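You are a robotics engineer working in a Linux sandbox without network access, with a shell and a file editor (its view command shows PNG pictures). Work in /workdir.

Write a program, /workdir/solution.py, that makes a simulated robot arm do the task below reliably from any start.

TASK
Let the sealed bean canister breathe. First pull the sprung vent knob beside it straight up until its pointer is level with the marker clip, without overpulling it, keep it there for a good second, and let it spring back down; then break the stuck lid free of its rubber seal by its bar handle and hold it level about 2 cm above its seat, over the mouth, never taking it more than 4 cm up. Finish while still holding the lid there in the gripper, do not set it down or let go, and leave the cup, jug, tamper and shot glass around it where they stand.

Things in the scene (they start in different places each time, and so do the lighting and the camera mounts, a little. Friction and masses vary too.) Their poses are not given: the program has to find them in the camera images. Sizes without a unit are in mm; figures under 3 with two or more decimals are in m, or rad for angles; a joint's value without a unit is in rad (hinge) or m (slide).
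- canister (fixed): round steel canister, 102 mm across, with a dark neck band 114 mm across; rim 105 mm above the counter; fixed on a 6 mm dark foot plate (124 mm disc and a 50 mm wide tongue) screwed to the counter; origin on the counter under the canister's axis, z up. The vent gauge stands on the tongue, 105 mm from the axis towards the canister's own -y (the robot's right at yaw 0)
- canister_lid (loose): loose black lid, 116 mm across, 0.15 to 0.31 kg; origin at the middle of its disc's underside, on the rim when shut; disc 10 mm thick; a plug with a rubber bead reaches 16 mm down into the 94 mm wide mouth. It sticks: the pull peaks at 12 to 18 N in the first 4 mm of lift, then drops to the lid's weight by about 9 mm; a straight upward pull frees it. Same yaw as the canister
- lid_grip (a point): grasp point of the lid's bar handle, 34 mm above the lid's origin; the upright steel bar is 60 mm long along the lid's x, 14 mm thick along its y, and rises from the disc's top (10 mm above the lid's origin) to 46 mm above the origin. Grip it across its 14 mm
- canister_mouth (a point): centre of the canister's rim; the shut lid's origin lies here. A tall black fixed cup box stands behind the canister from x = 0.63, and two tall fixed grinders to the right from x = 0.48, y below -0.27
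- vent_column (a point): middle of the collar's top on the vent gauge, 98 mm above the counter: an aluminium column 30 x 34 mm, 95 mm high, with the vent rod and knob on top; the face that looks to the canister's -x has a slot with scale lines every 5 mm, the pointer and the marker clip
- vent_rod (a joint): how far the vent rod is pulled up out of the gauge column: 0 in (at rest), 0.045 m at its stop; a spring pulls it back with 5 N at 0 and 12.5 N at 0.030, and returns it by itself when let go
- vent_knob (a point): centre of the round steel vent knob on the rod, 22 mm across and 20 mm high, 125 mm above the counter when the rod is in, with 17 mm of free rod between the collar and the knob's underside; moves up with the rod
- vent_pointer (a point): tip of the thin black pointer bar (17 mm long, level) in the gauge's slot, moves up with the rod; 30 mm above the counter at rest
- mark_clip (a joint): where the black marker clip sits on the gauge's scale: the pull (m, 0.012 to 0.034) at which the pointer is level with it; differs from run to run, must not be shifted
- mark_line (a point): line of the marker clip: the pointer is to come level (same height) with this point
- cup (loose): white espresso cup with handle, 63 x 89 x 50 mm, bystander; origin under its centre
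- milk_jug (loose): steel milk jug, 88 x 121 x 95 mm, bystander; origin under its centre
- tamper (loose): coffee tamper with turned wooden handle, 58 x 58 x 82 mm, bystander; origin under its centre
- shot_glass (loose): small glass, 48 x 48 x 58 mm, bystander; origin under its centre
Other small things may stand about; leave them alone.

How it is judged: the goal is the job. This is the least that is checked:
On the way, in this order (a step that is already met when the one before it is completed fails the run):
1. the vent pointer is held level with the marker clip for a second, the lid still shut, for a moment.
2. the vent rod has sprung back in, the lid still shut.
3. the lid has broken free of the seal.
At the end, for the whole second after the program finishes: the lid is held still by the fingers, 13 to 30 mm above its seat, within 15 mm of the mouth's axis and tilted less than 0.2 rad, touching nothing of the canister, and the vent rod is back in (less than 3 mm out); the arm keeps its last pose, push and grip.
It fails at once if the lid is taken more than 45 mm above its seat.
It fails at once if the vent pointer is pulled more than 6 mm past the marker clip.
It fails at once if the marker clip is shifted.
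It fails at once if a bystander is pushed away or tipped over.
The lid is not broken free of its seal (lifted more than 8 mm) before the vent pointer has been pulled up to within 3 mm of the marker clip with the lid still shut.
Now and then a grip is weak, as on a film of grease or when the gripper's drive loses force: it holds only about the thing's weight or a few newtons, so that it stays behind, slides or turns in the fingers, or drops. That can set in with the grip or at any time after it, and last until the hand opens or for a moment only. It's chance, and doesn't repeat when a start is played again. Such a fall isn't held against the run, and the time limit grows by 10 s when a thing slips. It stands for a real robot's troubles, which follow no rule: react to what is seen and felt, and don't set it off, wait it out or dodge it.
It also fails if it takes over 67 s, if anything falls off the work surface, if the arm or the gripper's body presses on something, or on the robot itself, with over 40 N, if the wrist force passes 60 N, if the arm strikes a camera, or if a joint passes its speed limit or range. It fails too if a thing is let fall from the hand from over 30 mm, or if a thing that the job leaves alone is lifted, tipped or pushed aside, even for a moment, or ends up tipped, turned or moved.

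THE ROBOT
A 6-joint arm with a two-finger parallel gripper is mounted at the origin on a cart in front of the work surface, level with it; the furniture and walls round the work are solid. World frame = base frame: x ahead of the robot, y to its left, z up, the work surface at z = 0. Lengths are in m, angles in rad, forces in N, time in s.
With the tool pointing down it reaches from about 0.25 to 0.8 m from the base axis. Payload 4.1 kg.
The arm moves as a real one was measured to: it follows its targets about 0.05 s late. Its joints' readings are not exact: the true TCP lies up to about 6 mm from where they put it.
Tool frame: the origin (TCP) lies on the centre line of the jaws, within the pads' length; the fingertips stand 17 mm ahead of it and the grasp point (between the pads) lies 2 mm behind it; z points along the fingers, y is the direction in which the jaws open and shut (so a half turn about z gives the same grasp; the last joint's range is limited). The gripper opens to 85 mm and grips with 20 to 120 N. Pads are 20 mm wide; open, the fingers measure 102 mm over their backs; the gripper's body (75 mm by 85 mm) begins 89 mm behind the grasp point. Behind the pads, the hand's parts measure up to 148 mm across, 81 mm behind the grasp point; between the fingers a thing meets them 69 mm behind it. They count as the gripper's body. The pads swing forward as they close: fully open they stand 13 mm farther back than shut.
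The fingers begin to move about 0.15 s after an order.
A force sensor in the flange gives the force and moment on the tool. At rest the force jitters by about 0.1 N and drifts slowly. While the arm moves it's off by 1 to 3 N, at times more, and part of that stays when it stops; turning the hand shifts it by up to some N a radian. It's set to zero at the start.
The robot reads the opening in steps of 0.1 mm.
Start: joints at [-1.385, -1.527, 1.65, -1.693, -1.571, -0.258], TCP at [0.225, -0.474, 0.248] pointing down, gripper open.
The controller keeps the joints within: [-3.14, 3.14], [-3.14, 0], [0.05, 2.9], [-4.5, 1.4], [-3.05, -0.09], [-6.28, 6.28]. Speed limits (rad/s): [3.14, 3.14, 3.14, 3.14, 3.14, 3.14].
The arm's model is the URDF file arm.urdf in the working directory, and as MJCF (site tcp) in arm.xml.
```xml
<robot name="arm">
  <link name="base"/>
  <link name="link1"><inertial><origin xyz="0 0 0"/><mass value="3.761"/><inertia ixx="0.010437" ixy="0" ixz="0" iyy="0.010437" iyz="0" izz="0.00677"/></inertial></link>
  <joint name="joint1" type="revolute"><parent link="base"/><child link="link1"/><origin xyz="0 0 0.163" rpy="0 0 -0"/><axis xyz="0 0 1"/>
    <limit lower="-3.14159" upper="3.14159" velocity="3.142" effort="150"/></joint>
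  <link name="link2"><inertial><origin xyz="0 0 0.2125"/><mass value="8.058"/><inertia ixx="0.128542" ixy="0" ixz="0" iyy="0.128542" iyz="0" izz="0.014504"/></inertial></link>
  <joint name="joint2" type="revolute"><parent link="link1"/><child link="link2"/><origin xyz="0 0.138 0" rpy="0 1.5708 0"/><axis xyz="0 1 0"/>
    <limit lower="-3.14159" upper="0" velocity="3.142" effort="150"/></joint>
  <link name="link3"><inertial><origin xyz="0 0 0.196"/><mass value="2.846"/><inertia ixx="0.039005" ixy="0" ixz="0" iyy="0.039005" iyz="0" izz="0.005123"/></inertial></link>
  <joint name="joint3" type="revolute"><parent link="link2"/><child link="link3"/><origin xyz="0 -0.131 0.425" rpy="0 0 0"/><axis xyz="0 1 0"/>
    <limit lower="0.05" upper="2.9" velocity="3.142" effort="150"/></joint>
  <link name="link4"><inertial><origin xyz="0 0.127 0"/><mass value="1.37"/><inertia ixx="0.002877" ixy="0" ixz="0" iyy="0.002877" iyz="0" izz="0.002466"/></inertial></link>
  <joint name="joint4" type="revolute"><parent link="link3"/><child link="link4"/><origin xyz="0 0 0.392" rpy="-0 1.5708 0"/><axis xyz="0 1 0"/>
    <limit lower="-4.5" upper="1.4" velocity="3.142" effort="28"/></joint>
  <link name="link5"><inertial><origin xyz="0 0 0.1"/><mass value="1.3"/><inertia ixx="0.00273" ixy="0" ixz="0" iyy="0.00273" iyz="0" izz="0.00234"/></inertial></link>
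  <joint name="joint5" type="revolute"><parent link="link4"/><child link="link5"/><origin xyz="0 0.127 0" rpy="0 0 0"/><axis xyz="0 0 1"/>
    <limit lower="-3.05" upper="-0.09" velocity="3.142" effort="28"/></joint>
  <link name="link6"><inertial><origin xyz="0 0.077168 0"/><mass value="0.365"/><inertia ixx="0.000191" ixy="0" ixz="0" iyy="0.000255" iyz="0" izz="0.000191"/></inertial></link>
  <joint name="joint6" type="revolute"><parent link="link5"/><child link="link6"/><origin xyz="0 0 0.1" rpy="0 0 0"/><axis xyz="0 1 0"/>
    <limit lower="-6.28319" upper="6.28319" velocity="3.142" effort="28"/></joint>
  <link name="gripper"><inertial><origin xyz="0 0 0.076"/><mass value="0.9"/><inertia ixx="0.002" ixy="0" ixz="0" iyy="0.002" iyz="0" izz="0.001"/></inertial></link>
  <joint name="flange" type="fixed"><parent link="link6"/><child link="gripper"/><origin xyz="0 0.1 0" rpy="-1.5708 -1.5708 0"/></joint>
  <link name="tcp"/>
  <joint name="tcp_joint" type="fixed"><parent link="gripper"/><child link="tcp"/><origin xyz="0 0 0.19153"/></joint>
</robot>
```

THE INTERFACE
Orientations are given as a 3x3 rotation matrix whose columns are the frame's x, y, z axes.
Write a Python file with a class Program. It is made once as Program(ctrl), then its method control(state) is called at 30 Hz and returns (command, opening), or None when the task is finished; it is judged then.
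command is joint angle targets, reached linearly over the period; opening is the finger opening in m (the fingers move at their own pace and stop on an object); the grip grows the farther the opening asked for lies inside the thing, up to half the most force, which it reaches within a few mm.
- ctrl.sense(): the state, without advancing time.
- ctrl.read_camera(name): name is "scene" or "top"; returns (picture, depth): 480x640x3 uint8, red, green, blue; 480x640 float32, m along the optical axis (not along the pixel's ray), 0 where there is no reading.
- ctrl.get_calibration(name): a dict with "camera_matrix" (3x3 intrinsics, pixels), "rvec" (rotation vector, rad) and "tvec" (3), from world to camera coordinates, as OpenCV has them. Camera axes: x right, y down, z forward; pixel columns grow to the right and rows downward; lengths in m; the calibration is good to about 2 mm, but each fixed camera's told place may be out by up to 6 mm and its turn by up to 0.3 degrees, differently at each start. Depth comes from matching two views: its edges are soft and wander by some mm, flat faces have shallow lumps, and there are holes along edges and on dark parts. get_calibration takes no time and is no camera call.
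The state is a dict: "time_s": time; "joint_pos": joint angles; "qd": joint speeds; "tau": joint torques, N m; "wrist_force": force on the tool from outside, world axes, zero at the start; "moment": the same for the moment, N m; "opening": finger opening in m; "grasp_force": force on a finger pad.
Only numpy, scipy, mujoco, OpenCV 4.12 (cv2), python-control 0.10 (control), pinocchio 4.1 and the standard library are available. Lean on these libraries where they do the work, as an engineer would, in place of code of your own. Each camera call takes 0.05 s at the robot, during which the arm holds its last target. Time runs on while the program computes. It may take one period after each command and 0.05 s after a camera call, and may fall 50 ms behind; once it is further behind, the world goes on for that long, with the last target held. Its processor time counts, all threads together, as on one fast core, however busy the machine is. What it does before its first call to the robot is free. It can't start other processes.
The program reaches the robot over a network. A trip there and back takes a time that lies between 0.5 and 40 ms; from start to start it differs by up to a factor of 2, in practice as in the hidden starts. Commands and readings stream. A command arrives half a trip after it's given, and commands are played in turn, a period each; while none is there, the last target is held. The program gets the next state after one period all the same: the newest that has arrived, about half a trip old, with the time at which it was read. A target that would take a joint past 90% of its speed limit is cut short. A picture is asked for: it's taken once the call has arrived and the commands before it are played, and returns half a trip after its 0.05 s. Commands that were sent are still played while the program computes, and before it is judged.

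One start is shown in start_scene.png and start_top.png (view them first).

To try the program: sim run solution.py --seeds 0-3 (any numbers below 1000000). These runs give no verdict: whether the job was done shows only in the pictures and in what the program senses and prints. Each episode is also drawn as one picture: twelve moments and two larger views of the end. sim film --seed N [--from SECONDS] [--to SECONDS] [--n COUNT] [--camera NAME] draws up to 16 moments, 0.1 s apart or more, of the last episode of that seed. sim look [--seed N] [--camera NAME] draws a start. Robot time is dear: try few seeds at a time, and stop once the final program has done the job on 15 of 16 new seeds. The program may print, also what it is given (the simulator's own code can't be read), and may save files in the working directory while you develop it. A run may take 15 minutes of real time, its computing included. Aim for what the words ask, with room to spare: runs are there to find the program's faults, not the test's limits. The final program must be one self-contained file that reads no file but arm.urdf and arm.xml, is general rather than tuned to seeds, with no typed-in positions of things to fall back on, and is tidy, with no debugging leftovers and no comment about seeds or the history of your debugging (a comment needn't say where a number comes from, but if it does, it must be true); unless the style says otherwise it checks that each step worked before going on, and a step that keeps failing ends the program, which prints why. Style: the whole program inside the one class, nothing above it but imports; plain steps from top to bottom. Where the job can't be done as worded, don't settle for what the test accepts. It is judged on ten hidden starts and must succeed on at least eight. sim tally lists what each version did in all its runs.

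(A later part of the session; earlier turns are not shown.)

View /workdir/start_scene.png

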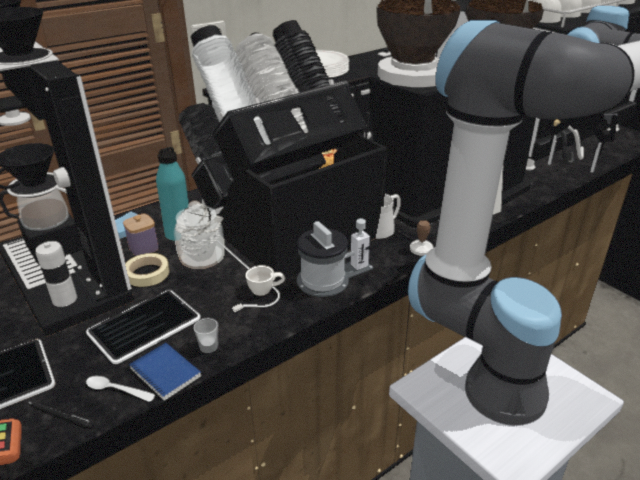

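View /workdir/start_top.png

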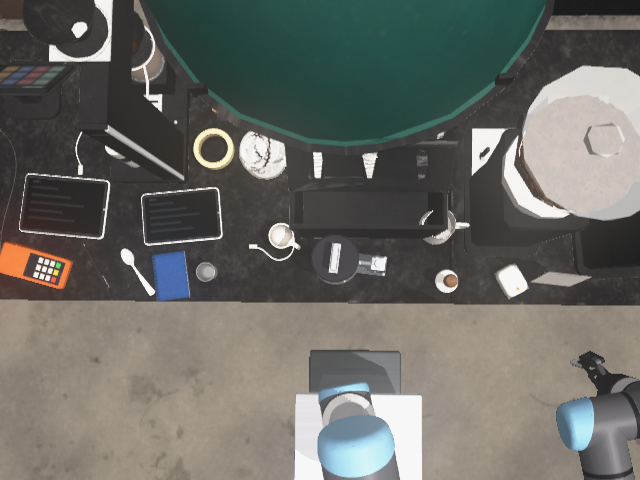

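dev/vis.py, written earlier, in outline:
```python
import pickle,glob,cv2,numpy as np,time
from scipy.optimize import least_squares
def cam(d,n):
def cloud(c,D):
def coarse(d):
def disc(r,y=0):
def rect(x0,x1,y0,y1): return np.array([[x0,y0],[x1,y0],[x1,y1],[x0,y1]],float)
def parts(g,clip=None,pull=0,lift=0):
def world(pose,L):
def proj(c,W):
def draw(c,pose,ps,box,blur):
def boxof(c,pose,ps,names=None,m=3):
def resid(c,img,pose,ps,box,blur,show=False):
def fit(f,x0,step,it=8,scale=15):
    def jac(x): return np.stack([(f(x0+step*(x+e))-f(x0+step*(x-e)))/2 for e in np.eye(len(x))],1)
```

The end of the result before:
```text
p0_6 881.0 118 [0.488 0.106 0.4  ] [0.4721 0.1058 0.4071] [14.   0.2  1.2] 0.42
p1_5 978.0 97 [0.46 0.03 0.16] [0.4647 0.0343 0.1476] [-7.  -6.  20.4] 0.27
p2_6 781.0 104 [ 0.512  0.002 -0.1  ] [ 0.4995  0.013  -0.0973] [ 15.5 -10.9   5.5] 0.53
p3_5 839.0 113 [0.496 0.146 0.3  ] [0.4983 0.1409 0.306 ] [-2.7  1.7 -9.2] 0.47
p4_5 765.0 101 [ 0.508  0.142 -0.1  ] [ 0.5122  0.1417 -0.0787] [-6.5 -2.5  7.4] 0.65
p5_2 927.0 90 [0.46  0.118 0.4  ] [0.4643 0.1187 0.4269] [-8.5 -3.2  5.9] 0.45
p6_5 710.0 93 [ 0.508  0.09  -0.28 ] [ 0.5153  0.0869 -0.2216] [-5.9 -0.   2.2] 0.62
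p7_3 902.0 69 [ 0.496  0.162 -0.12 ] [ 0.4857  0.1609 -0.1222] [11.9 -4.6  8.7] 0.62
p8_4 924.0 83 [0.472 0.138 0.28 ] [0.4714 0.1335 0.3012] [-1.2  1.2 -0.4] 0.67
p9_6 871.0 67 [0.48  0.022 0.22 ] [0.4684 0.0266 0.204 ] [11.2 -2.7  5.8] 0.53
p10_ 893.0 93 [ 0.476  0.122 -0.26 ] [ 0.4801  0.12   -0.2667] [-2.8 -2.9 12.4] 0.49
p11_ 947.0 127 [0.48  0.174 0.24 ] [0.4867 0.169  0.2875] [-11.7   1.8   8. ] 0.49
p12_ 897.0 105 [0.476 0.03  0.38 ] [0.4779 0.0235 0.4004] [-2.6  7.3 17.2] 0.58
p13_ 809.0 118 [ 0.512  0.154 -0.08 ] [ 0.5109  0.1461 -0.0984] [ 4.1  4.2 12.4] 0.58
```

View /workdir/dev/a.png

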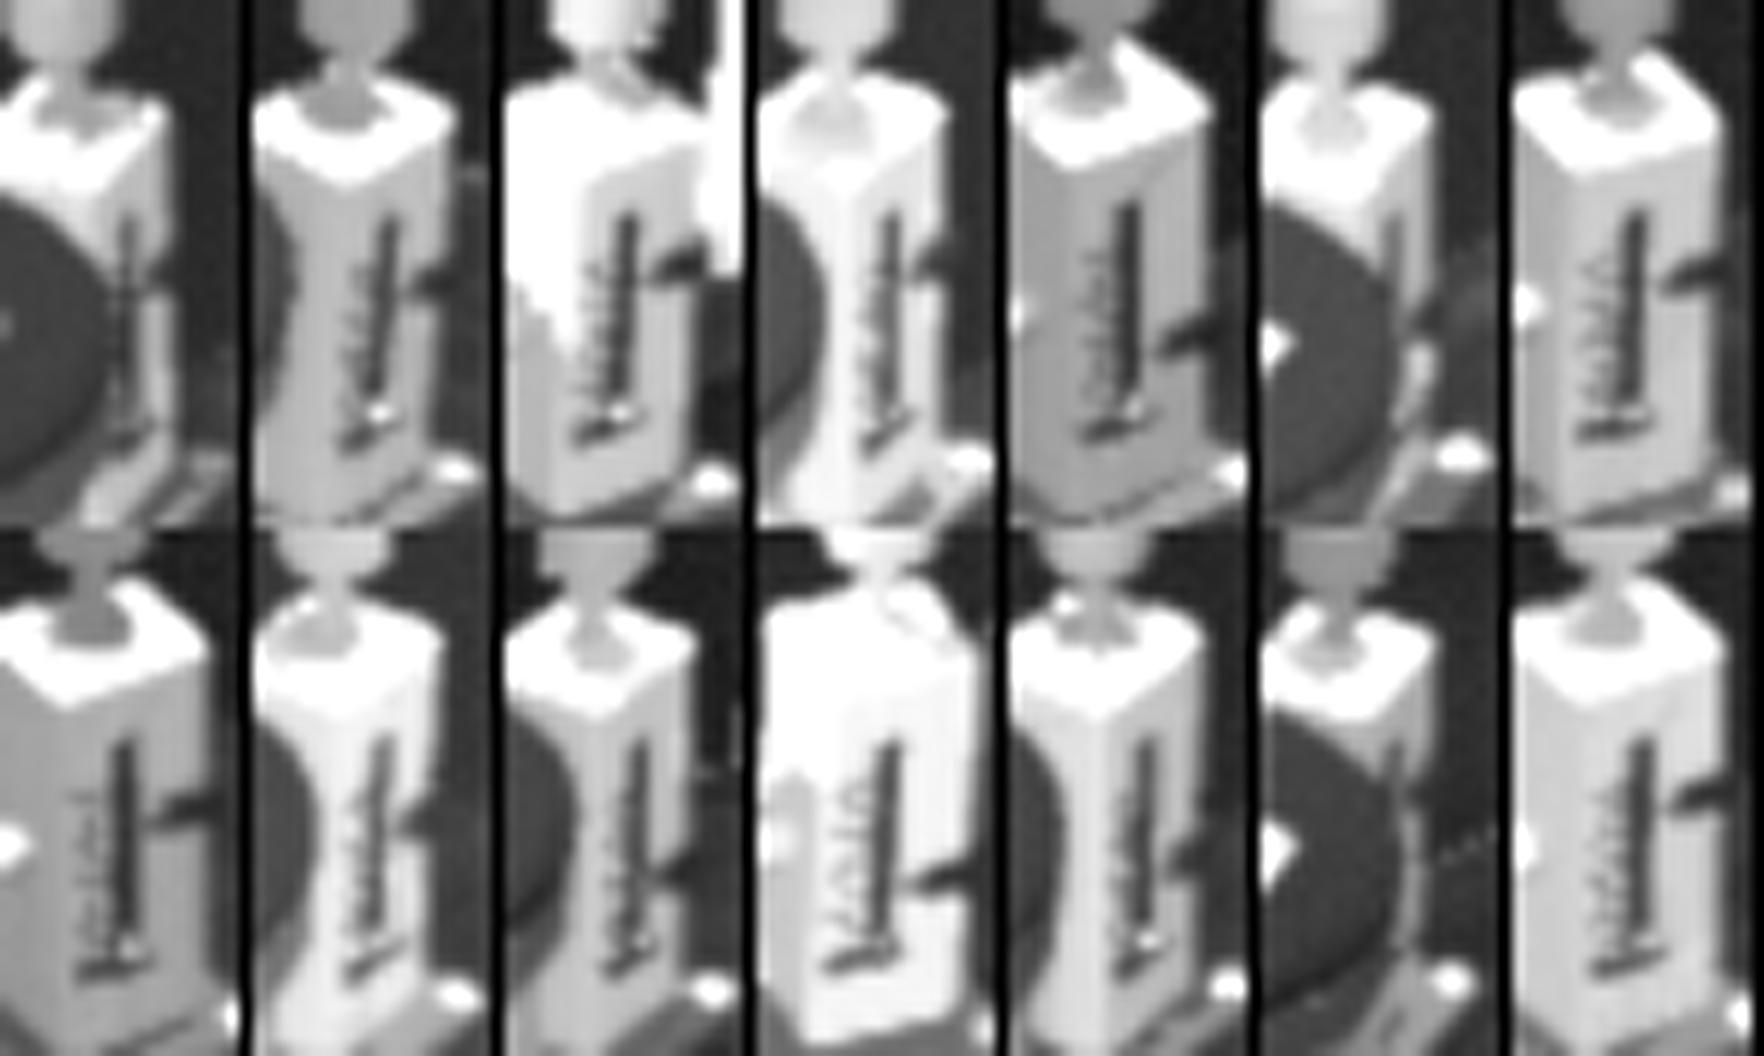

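```bash
cd /workdir/dev; export OMP_NUM_THREADS=1 OPENBLAS_NUM_THREADS=1; cat > geo.py <<'E'
from vis import *
from multiprocessing import Pool
out=pickle.load(open('/workdir/dev/fit.pk','rb'))
g=dict(cx=15,cy=17,ctop=95,collar=9,rod=4,band0=88,bpx=34,bpy=11,bpz=3,tongue=130,pipez=55,piper=4,
 slotw=2,slot0=28,slot1=78,ptx=2,pty=2,pth=1,clx=2,cly0=-6,clh=1,bx=2.5,by0=-12,by1=-19,bh=3,bx1=5,tick0=3,tick1=9,tickz=68,blur=.6,lidr=58,pinx=3,lidz=115,bandr=57,knobr=11)
def parts(g,clip=None,pull=0,lift=0):
    Y=-105; f=-g['cx']
    p=[('tongue',rect(-25,25,-g['tongue'],0),0,6),('foot',disc(62),0,6),
       ('col',rect(f,-f,Y-g['cy'],Y+g['cy']),6,g['ctop']),
       ('slot',rect(f-.1,f,Y-g['slotw'],Y+g['slotw']),g['slot0'],g['slot1']),
       ('tick',rect(f-.1,f,Y+g['tick0'],Y+g['tick1']),29,g['tickz']),
       ('ptr',rect(f-g['ptx'],f-g['ptx']+1.5,Y+g['pty']-8.5,Y+g['pty']+8.5),30+pull-g['pth'],30+pull+g['pth']),
       ('pin',rect(f-g['pinx'],f,Y-1.5,Y+1.5),31+pull,31.5+pull)]
    if clip is not None: p+=[('clip',rect(f-g['bx'],f,Y+g['by1'],Y+g['by0']),30+clip-g['bh'],30+clip+g['bh']),('clip',rect(f-g['clx'],f,Y+g['by0'],Y+g['cly0']),30+clip-g['clh'],30+clip+g['clh'])]
    p+=[('collar',disc(g['collar'],Y),95,98),('rod',disc(g['rod'],Y),98,115+pull),('knob',disc(g['knobr'],Y),115+pull,135+pull),
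       ('pipe',rect(-g['piper'],g['piper'],Y+g['cy'],-50),g['pipez']-3,g['pipez']+3),
       ('body',disc(51),6,g['band0']),('band',disc(g['bandr']),g['band0'],105),('lid',disc(g['lidr']),105+lift,g['lidz']+lift),
       ('plate',rect(-g['bpx'],g['bpx'],-g['bpy'],g['bpy']),115+lift,115+g['bpz']+lift),('bar',rect(-30,30,-7,7),115+g['bpz']+lift,151+lift)]
    return p
def res2(c,img,pose,ps,box,blur,show=False):
    A,used=draw(c,pose,ps,box,blur); y=img[box[1]:box[1]+box[3],box[0]:box[0]+box[2]].ravel().astype(np.float32)
    nm=['bg' if u==0 else ps[(u-1)//9][0] for u in used]
    dark=np.array([n in('clip','ptr') for n in nm]); 
    lam=np.where(dark,30,.02); pr=np.where(dark,25,60)
    w=np.ones_like(y)
    for _ in range(3):
        B=A.T*w; col=np.linalg.solve(B@A+np.diag(lam),B@y+lam*pr); r=A@col.astype(np.float32)-y; w=1/(1+(r/15)**2)
    if show: return y.reshape(box[3],-1),(r+y).reshape(box[3],-1)
    return r
D=[]
for f,(o,img,c) in out.items():
    p=o[1]; D.append([c,img,boxof(c,p,parts(g),('col','knob'),2),boxof(c,p,parts(g)),np.r_[p,0]])
def R(i,x,g):
    c,img,b1,b2,_=D[i]; ps=parts(g,x[3])
    return np.r_[res2(c,img,x[:3],ps,b1,g['blur']),.4*res2(c,img,x[:3],ps,b2,g['blur'])]
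st=np.array([.0005,.0005,.005,.6]); keys=[k for k in g if k!='bx1']
def J(a):
    i,x,g=a; r=R(i,x,g)
    Jx=np.stack([(R(i,x+st*e,g)-R(i,x-st*e,g))/2 for e in np.eye(4)],1)
    Jg=np.stack([(R(i,x,{**g,k:g[k]+(.05 if k=='blur' else .5)})-R(i,x,{**g,k:g[k]-(.05 if k=='blur' else .5)}))/2 for k in keys],1)
    return r,Jx,Jg
if __name__=='__main__':
    X=[]
    for i,(c,img,b1,b2,x) in enumerate(D):
        hs=np.arange(8,39,1.); cs=[np.log1p((res2(c,img,x[:3],parts(g,h),b1,.6)/15)**2).sum() for h in hs]; x[3]=hs[np.argmin(cs)]; X.append(x)
    X=np.array(X); print(X[:,3]); n=len(X); m=len(keys)
    with Pool(4) as P:
      for it in range(14):
        H=np.eye(4*n+m)*30.; b=np.zeros(4*n+m); tot=0
        for i,(r,Jx,Jg) in enumerate(P.map(J,[(i,X[i],g) for i in range(n)])):
            w=1/(1+(r/15)**2); A=np.c_[Jx,Jg]; ix=np.r_[4*i:4*i+4,4*n:4*n+m]; H[np.ix_(ix,ix)]+=(A.T*w)@A; b[ix]-=(A.T*w)@r; tot+=np.log1p((r/15)**2).sum()
        dx=np.clip(np.linalg.solve(H,b),-2,2); X+=dx[:4*n].reshape(n,4)*st
        for k,v in zip(keys,dx[4*n:]): g[k]+=v*(.05 if k=='blur' else .5)
        print(round(tot),X[:,3].round(1))
    print({k:round(float(v),1) for k,v in g.items()},g['blur']); pickle.dump((g,X),open('geo.pk','wb'))
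    ims=[]
    for i,(c,img,b1,b2,_) in enumerate(D): ims+=[1.3*a for a in res2(c,img,X[i,:3],parts(g,X[i,3]),b1,g['blur'],True)]
    sheet(ims,10,7)
E
time python3 geo.py
```

View /workdir/dev/a.png

```text
[28. 27. 32. 29. 13. 17. 31. 29. 23. 11. 15. 14. 30. 32.]
16627 [28.3 27.  32.  29.1 12.8 16.7 31.  29.1 23.  10.7 14.1 13.7 30.  31.8]
14944 [28.5 26.9 32.  29.5 12.7 16.7 30.8 29.2 23.2 10.6 13.8 13.4 29.9 31.6]
14384 [28.2 26.8 32.  29.7 12.6 16.6 30.7 29.1 23.2 10.6 13.5 13.3 30.  31.4]
14201 [28.  26.6 32.  29.5 12.3 16.4 30.6 29.  23.1 10.4 13.3 13.1 29.8 31.2]
14079 [28.  26.6 32.  29.7 12.3 16.6 30.5 28.9 23.1 10.3 13.2 13.  29.9 31.2]
14006 [27.9 26.6 32.  29.5 12.3 16.4 30.5 28.9 23.  10.3 13.2 13.  29.8 31.2]
13983 [27.8 26.5 32.  29.4 12.2 16.3 30.5 28.8 22.9 10.2 13.2 12.9 29.8 31.1]
13953 [27.8 26.4 31.9 29.5 12.1 16.3 30.3 28.8 22.8 10.1 13.2 12.7 29.8 31. ]
13937 [27.7 26.6 31.9 29.3 12.1 16.3 30.4 28.8 22.9 10.2 13.2 12.7 29.7 31.1]
13949 [27.5 26.5 31.9 29.2 11.9 16.2 30.4 28.7 22.7 10.  13.2 12.6 29.6 31. ]
13922 [27.7 26.6 31.9 29.4 11.9 16.4 30.3 28.7 22.7 10.  13.3 12.7 29.8 31.1]
13916 [27.7 26.5 31.8 29.4 12.1 16.1 30.3 28.8 22.8 10.1 13.3 12.8 29.7 31. ]
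13899 [27.6 26.5 31.9 29.3 12.1 16.1 30.3 28.7 22.9 10.1 13.3 12.8 29.8 31.1]
13896 [27.7 26.5 31.9 29.5 12.1 16.2 30.3 28.7 22.9 10.1 13.2 12.7 29.7 31.2]
{'cx': 14.3, 'cy': 16.6, 'ctop': 94.9, 'collar': 9.9, 'rod': 4.3, 'band0': 89.2, 'bpx': 34.6, 'bpy': 11.3, 'bpz': 2.9, 'tongue': 132.2, 'pipez': 50.7, 'piper': 5.0, 'slotw': 0.2, 'slot0': 30.4, 'slot1': 80.0, 'ptx': 3.8, 'pty': 6.2, 'pth': 1.2, 'clx': 2.9, 'cly0': -4.0, 'clh': 0.5, 'bx': 0.8, 'by0': -7.7, 'by1': -16.0, 'bh': 3.4, 'bx1': 5.0, 'tick0': 0.7, 'tick1': 6.7, 'tickz': 77.5, 'blur': 0.7, 'lidr': 57.2, 'pinx': 3.2, 'lidz': 112.8, 'bandr': 56.1, 'knobr': 10.7} 0.7306272052698234

real	1m18.372s
user	3m57.566s
sys	0m21.693s
```

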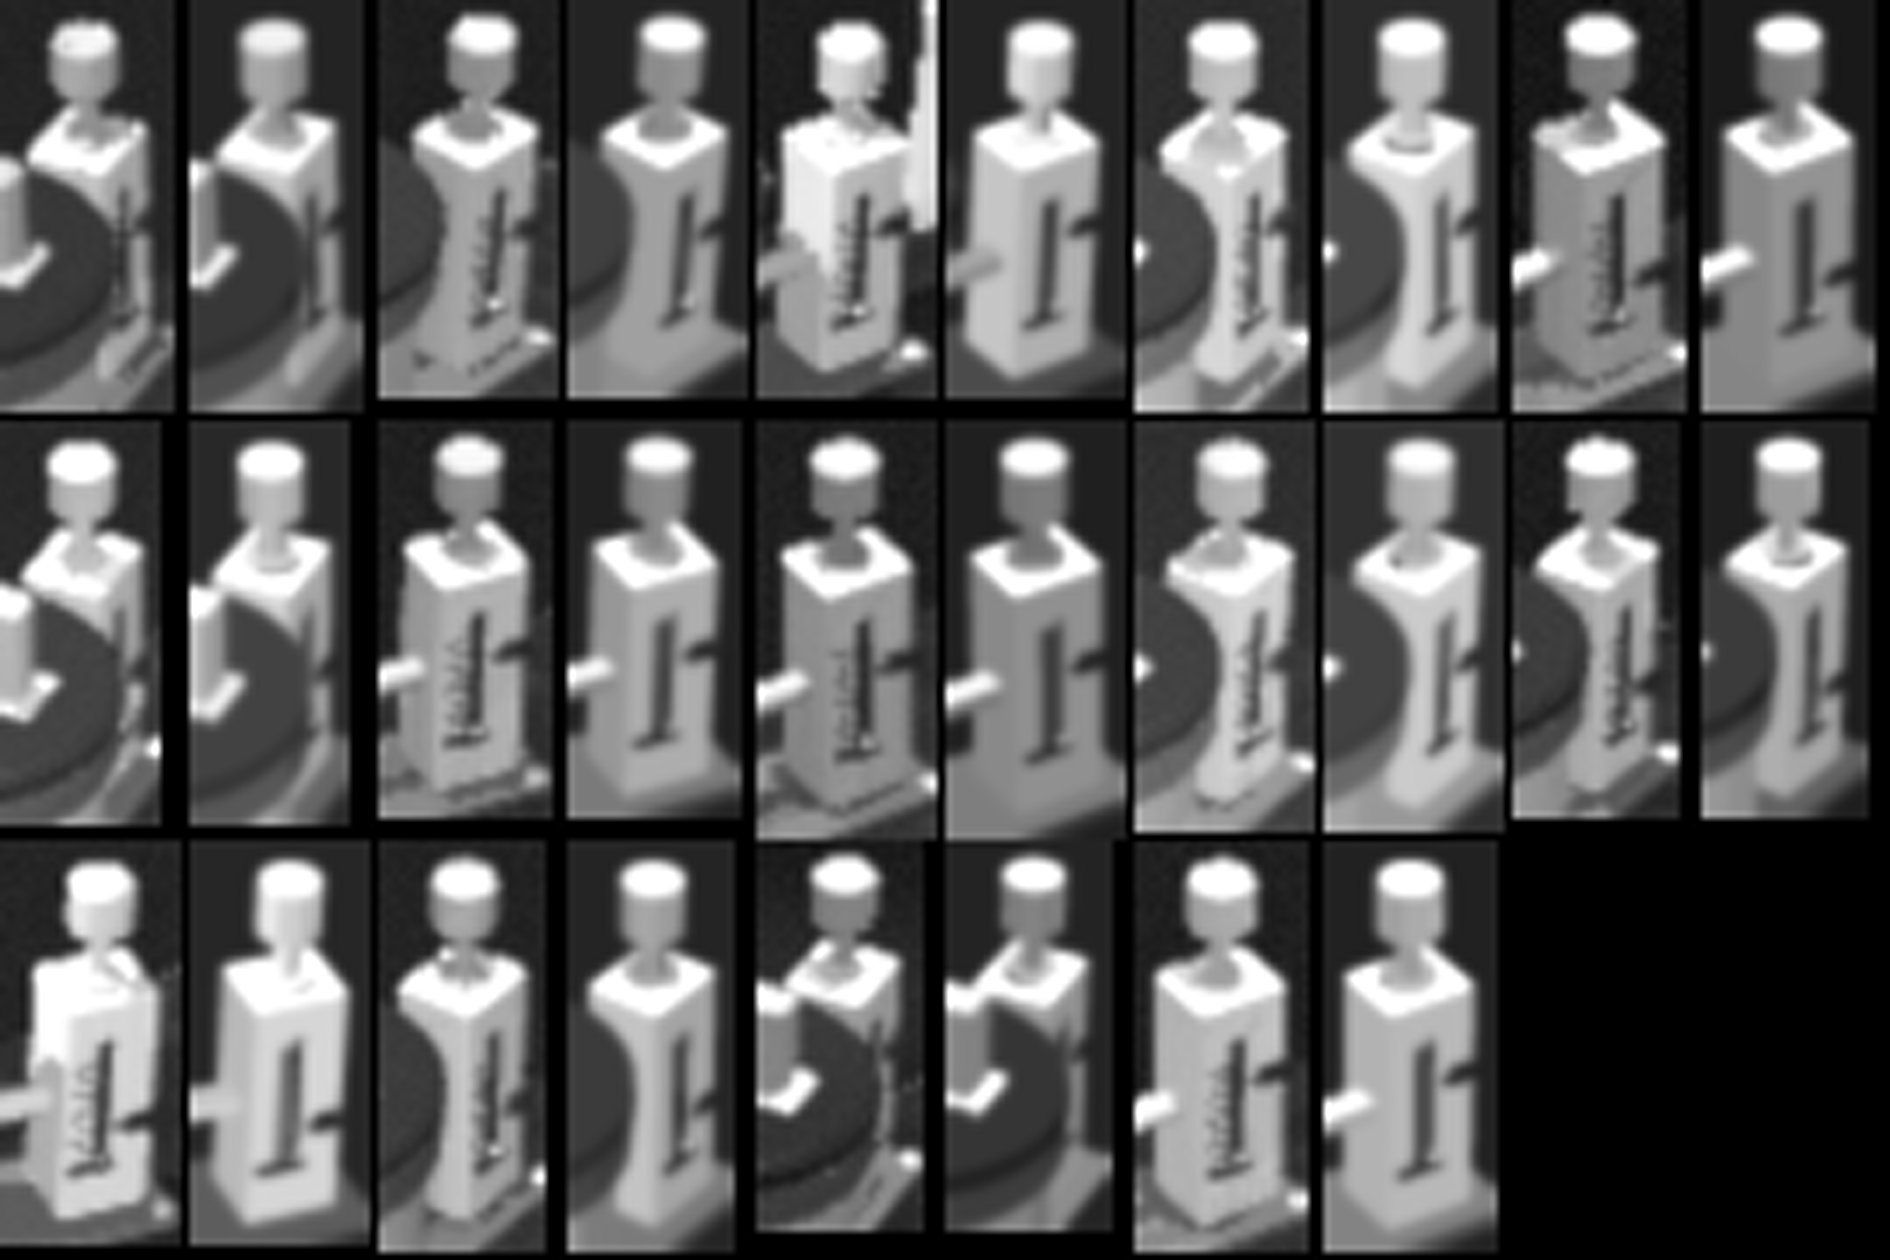

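```bash
cd /workdir/dev; export OMP_NUM_THREADS=1 OPENBLAS_NUM_THREADS=1; cat > st.py <<'E'
from vis import *
out=pickle.load(open('/workdir/dev/fit.pk','rb')); g,X=pickle.load(open('geo.pk','rb'))
ims=[];tops=[];fc=[]
for (f,(o,img,c)),x in zip(out.items(),X):
    d=pickle.load(open(f,'rb')); ct=cam(d,'top'); it=d['top_rgb'].mean((0,3)).astype(np.float32)
    a,b=np.mgrid[10:-35:-.25,-80:-135:-.25]
    U=proj(ct,world(o[2],np.stack([a,b,a*0+30+x[3]],-1))).astype(np.float32)
    t=cv2.remap(it,U[...,0],U[...,1],cv2.INTER_CUBIC); tops.append(t)
    a,b=np.mgrid[22:-23:-.25,-80:-135:-.25]
    U=proj(c,world(x[:3],np.stack([a*0-15,b,a+30+x[3]],-1))).astype(np.float32)
    fc.append(cv2.remap(img.astype(np.float32),U[...,0],U[...,1],cv2.INTER_CUBIC))
o=np.argsort(X[:,2]); print(X[o,2].round(2),X[o,3].round(1))
def mk(t):
    t=t.copy(); t[88,::4]=255; t[::4,168]=255; return t
tp=[np.sqrt(np.clip(tops[i],0,255))*16 for i in o]; ff=[fc[i]*1.5 for i in o]
sheet(tp+[np.mean(tp,0),np.mean(tp[:6],0)]+[mk(t) for t in ff]+[mk(np.mean(ff[:6],0)),mk(np.mean(ff[6:11],0))],8,1)
E
python3 st.py
```

View /workdir/dev/a.png

```text
[-0.26 -0.22 -0.12 -0.1  -0.08 -0.07  0.15  0.21  0.29  0.3   0.3   0.4
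  0.41  0.43] [13.2 30.3 28.7 31.2 31.9 12.1 26.5 10.1 12.7 29.5 22.9 29.7 27.7 16.2]
```

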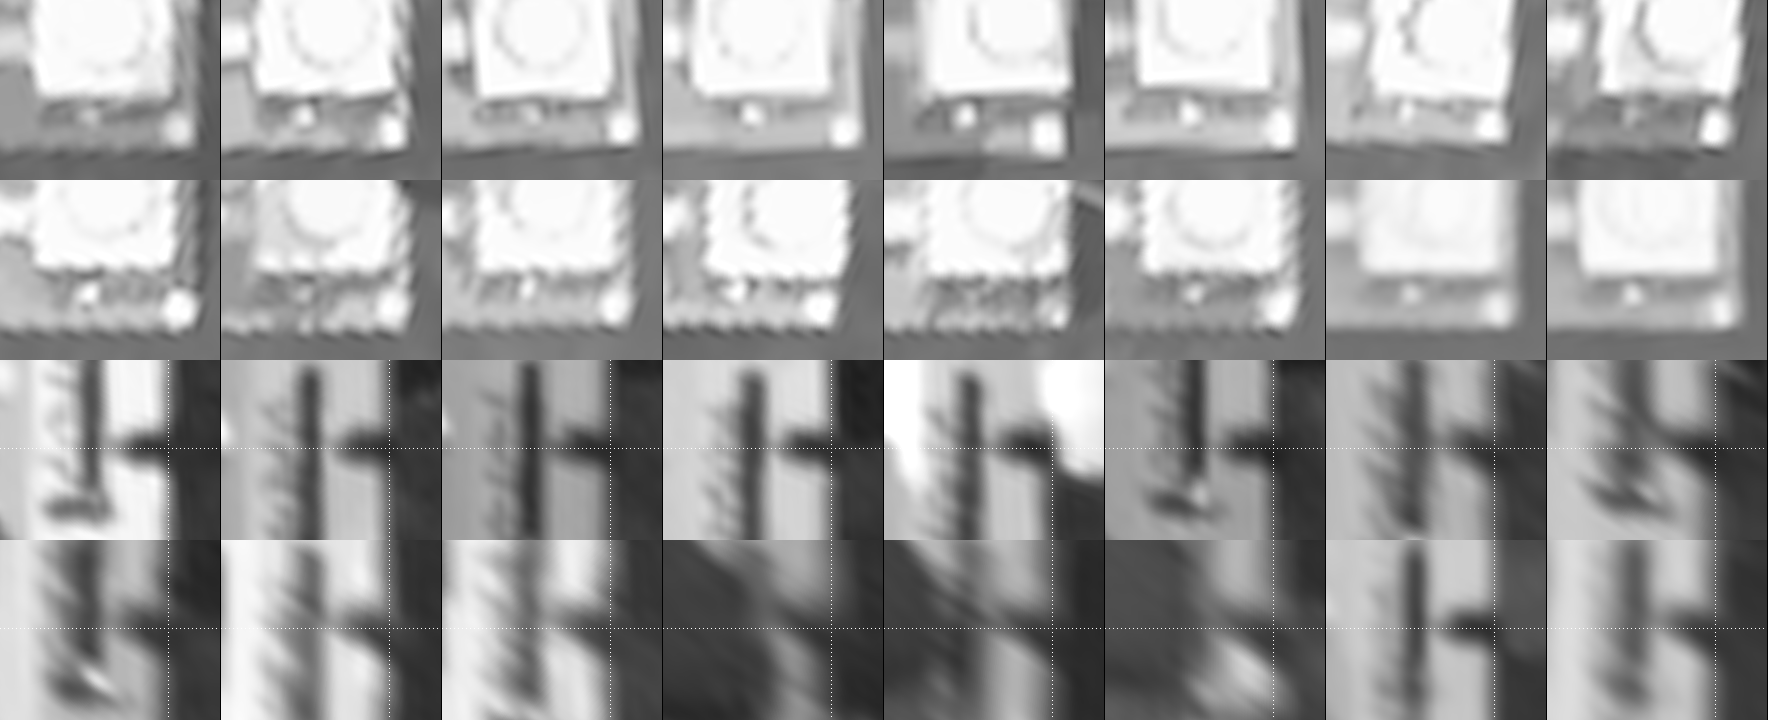

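```bash
cd /workdir/dev; export OMP_NUM_THREADS=1 OPENBLAS_NUM_THREADS=1; cat > geo2.py <<'E'
from vis import *
from geo import res2
from multiprocessing import Pool
out=pickle.load(open('/workdir/dev/fit.pk','rb')); g,X0=pickle.load(open('geo.pk','rb'))
g.update(sloty=3,slotw=2,tick0=5,tick1=11,tickz=68,slot0=28,slot1=79,ptx=4,pty=6,pinx=4,piny=3,bx=3.5,bh=2,clx=3.5,clh=.7,cly0=-3,by0=-7,by1=-16,clz=0)
def parts(g,clip=None,pull=0,lift=0):
    Y=-105; f=-g['cx']
    p=[('tongue',rect(-25,25,-g['tongue'],0),0,6),
       ('col',rect(f,-f,Y-g['cy'],Y+g['cy']),6,g['ctop']),
       ('tick',rect(f-.1,f,Y+g['sloty'],Y+g['tick1']),29,g['tickz']),
       ('slot',rect(f-.1,f,Y+g['sloty']-g['slotw'],Y+g['sloty']+g['slotw']),g['slot0'],g['slot1']),
       ('ptr',rect(f-g['ptx'],f-g['ptx']+1.5,Y+g['pty']-8.5,Y+g['pty']+8.5),30+pull-g['pth'],30+pull+g['pth']),
       ('pin',rect(f-g['pinx'],f,Y+g['piny']-1.5,Y+g['piny']+1.5),31+pull,31.5+pull)]
    p+=[('clip',rect(f-g['bx'],f,Y+g['by1'],Y+g['by0']),30+clip-g['bh'],30+clip+g['bh']),('clip',rect(f-g['clx'],f-g['clx']+1.5,Y+g['by0'],Y+g['cly0']),30+clip-g['clh'],30+clip+g['clh'])]
    p+=[('collar',disc(g['collar'],Y),95,98),('rod',disc(g['rod'],Y),98,115+pull),('knob',disc(g['knobr'],Y),115+pull,135+pull),
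       ('pipe',rect(-g['piper'],g['piper'],Y+g['cy'],-50),g['pipez']-3,g['pipez']+3),
       ('body',disc(51),6,g['band0']),('band',disc(g['bandr']),g['band0'],105),('lid',disc(g['lidr']),105+lift,g['lidz']+lift),('plate',rect(-g['bpx'],g['bpx'],-g['bpy'],g['bpy']),115+lift,115+g['bpz']+lift),('bar',rect(-30,30,-7,7),115+g['bpz']+lift,151+lift)]
    return p
D=[]
for (f,(o,img,c)),x in zip(out.items(),X0): D.append([c,img,boxof(c,x,[('a',rect(-18,-12,-124,-90),22,88)],None,1)])
def R(i,h,g):
    c,img,b1=D[i]; return res2(c,img,X0[i,:3],parts(g,h),b1,g['blur'])
def run(bx):
    gg=dict(g,bx=bx,clx=max(bx,2),bh=3.7-bx*.45); H_=X0[:,3]+.4*(bx-.8); n=len(H_)
    keys='sloty slotw tick1 tickz slot0 slot1 ptx pty pth pinx piny bh clx clh cly0 by0 by1'.split(); m=len(keys)
    for it in range(9):
        H=np.eye(n+m)*20.; b=np.zeros(n+m); tot=0
        for i in range(n):
            r=R(i,H_[i],gg); A=np.stack([(R(i,H_[i]+.5,gg)-R(i,H_[i]-.5,gg))/2]+[(R(i,H_[i],{**gg,k:gg[k]+.5})-R(i,H_[i],{**gg,k:gg[k]-.5}))/2 for k in keys],1)
            w=1/(1+(r/15)**2); ix=np.r_[i,n:n+m]; H[np.ix_(ix,ix)]+=(A.T*w)@A; b[ix]-=(A.T*w)@r; tot+=np.log1p((r/15)**2).sum()
        dx=np.clip(np.linalg.solve(H,b),-2,2)*.5; H_+=dx[:n]
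        for k,v in zip(keys,dx[n:]): gg[k]+=v
    print(bx,round(tot,1),H_.round(1),{k:round(float(gg[k]),1) for k in keys},flush=True); return gg,H_
if __name__=='__main__':
    with Pool(4) as P: rs=P.map(run,[.5,1.5,2.5,3.,3.5,4,4.5,5.5])
    gg,H_=rs[4]; ims=[]
    for i,(c,img,b1) in enumerate(D): ims+=[1.3*a for a in res2(c,img,X0[i,:3],parts(gg,H_[i]),b1,g['blur'],True)]
    sheet(ims,10,10)
E
time python3 geo2.py
```

View /workdir/dev/a.png

```text
3.0 2125.7 [28.8 27.4 32.8 30.5 12.9 17.2 31.1 29.5 23.8 11.  14.  14.  30.7 32. ] {'sloty': 2.1, 'slotw': 1.8, 'tick1': 11.3, 'tickz': 70.7, 'slot0': 29.5, 'slot1': 79.4, 'ptx': 4.1, 'pty': 6.6, 'pth': 1.2, 'pinx': 3.5, 'piny': 2.3, 'bh': 2.5, 'clx': 2.7, 'clh': 0.9, 'cly0': -2.6, 'by0': -7.1, 'by1': -18.6}
2.5 2126.6 [28.7 27.2 32.5 30.3 12.7 17.2 30.9 29.3 23.6 10.9 13.8 13.6 30.4 31.8] {'sloty': 2.1, 'slotw': 1.8, 'tick1': 11.3, 'tickz': 70.7, 'slot0': 29.8, 'slot1': 79.4, 'ptx': 4.0, 'pty': 6.6, 'pth': 1.2, 'pinx': 3.4, 'piny': 2.2, 'bh': 2.7, 'clx': 2.6, 'clh': 0.8, 'cly0': -2.7, 'by0': -7.0, 'by1': -18.1}
0.5 2129.1 [27.5 26.3 31.6 29.4 11.9 16.  30.2 28.6 22.9 10.1 13.1 12.8 29.7 31. ] {'sloty': 2.1, 'slotw': 1.8, 'tick1': 11.3, 'tickz': 70.7, 'slot0': 30.5, 'slot1': 79.4, 'ptx': 4.0, 'pty': 6.5, 'pth': 1.2, 'pinx': 3.4, 'piny': 2.1, 'bh': 3.6, 'clx': 1.7, 'clh': 0.9, 'cly0': -3.7, 'by0': -7.6, 'by1': -16.3}
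1.5 2125.6 [28.2 26.7 32.1 29.8 12.3 16.7 30.5 28.9 23.3 10.6 13.4 13.3 30.2 31.4] {'sloty': 2.1, 'slotw': 1.9, 'tick1': 11.3, 'tickz': 70.6, 'slot0': 30.7, 'slot1': 79.4, 'ptx': 4.0, 'pty': 6.6, 'pth': 1.2, 'pinx': 3.5, 'piny': 2.1, 'bh': 3.1, 'clx': 2.1, 'clh': 0.7, 'cly0': -3.0, 'by0': -7.2, 'by1': -16.4}
5.5 2128.8 [29.7 28.4 33.6 31.4 13.8 18.1 32.  30.5 24.8 12.  14.9 14.8 31.4 33. ] {'sloty': 2.1, 'slotw': 1.8, 'tick1': 11.3, 'tickz': 70.6, 'slot0': 29.6, 'slot1': 79.4, 'ptx': 4.1, 'pty': 6.6, 'pth': 1.2, 'pinx': 3.5, 'piny': 2.2, 'bh': 1.5, 'clx': 4.1, 'clh': 0.9, 'cly0': -1.6, 'by0': -6.8, 'by1': -16.9}
4 2128.0 [29.2 27.8 33.  31.1 13.2 17.7 31.5 29.9 24.3 11.3 14.3 14.3 31.1 32.4] {'sloty': 2.1, 'slotw': 1.8, 'tick1': 11.3, 'tickz': 70.7, 'slot0': 29.4, 'slot1': 79.3, 'ptx': 4.1, 'pty': 6.6, 'pth': 1.2, 'pinx': 3.5, 'piny': 2.2, 'bh': 2.1, 'clx': 3.2, 'clh': 0.9, 'cly0': -2.2, 'by0': -7.1, 'by1': -16.2}
3.5 2127.0 [29.  27.6 32.9 30.7 13.  17.6 31.3 29.6 24.  11.3 14.1 14.1 31.  32.2] {'sloty': 2.1, 'slotw': 1.8, 'tick1': 11.3, 'tickz': 70.7, 'slot0': 29.5, 'slot1': 79.4, 'ptx': 4.1, 'pty': 6.6, 'pth': 1.2, 'pinx': 3.5, 'piny': 2.3, 'bh': 2.3, 'clx': 2.9, 'clh': 1.0, 'cly0': -2.6, 'by0': -7.1, 'by1': -17.7}
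4.5 2127.4 [29.4 28.  33.2 31.1 13.5 17.8 31.6 30.1 24.5 11.6 14.6 14.5 31.2 32.5] {'sloty': 2.1, 'slotw': 1.8, 'tick1': 11.3, 'tickz': 70.7, 'slot0': 30.1, 'slot1': 79.4, 'ptx': 4.0, 'pty': 6.5, 'pth': 1.2, 'pinx': 3.5, 'piny': 2.2, 'bh': 1.9, 'clx': 3.5, 'clh': 0.9, 'cly0': -1.9, 'by0': -7.1, 'by1': -16.7}

real	0m23.972s
user	1m30.313s
sys	0m0.172s
```

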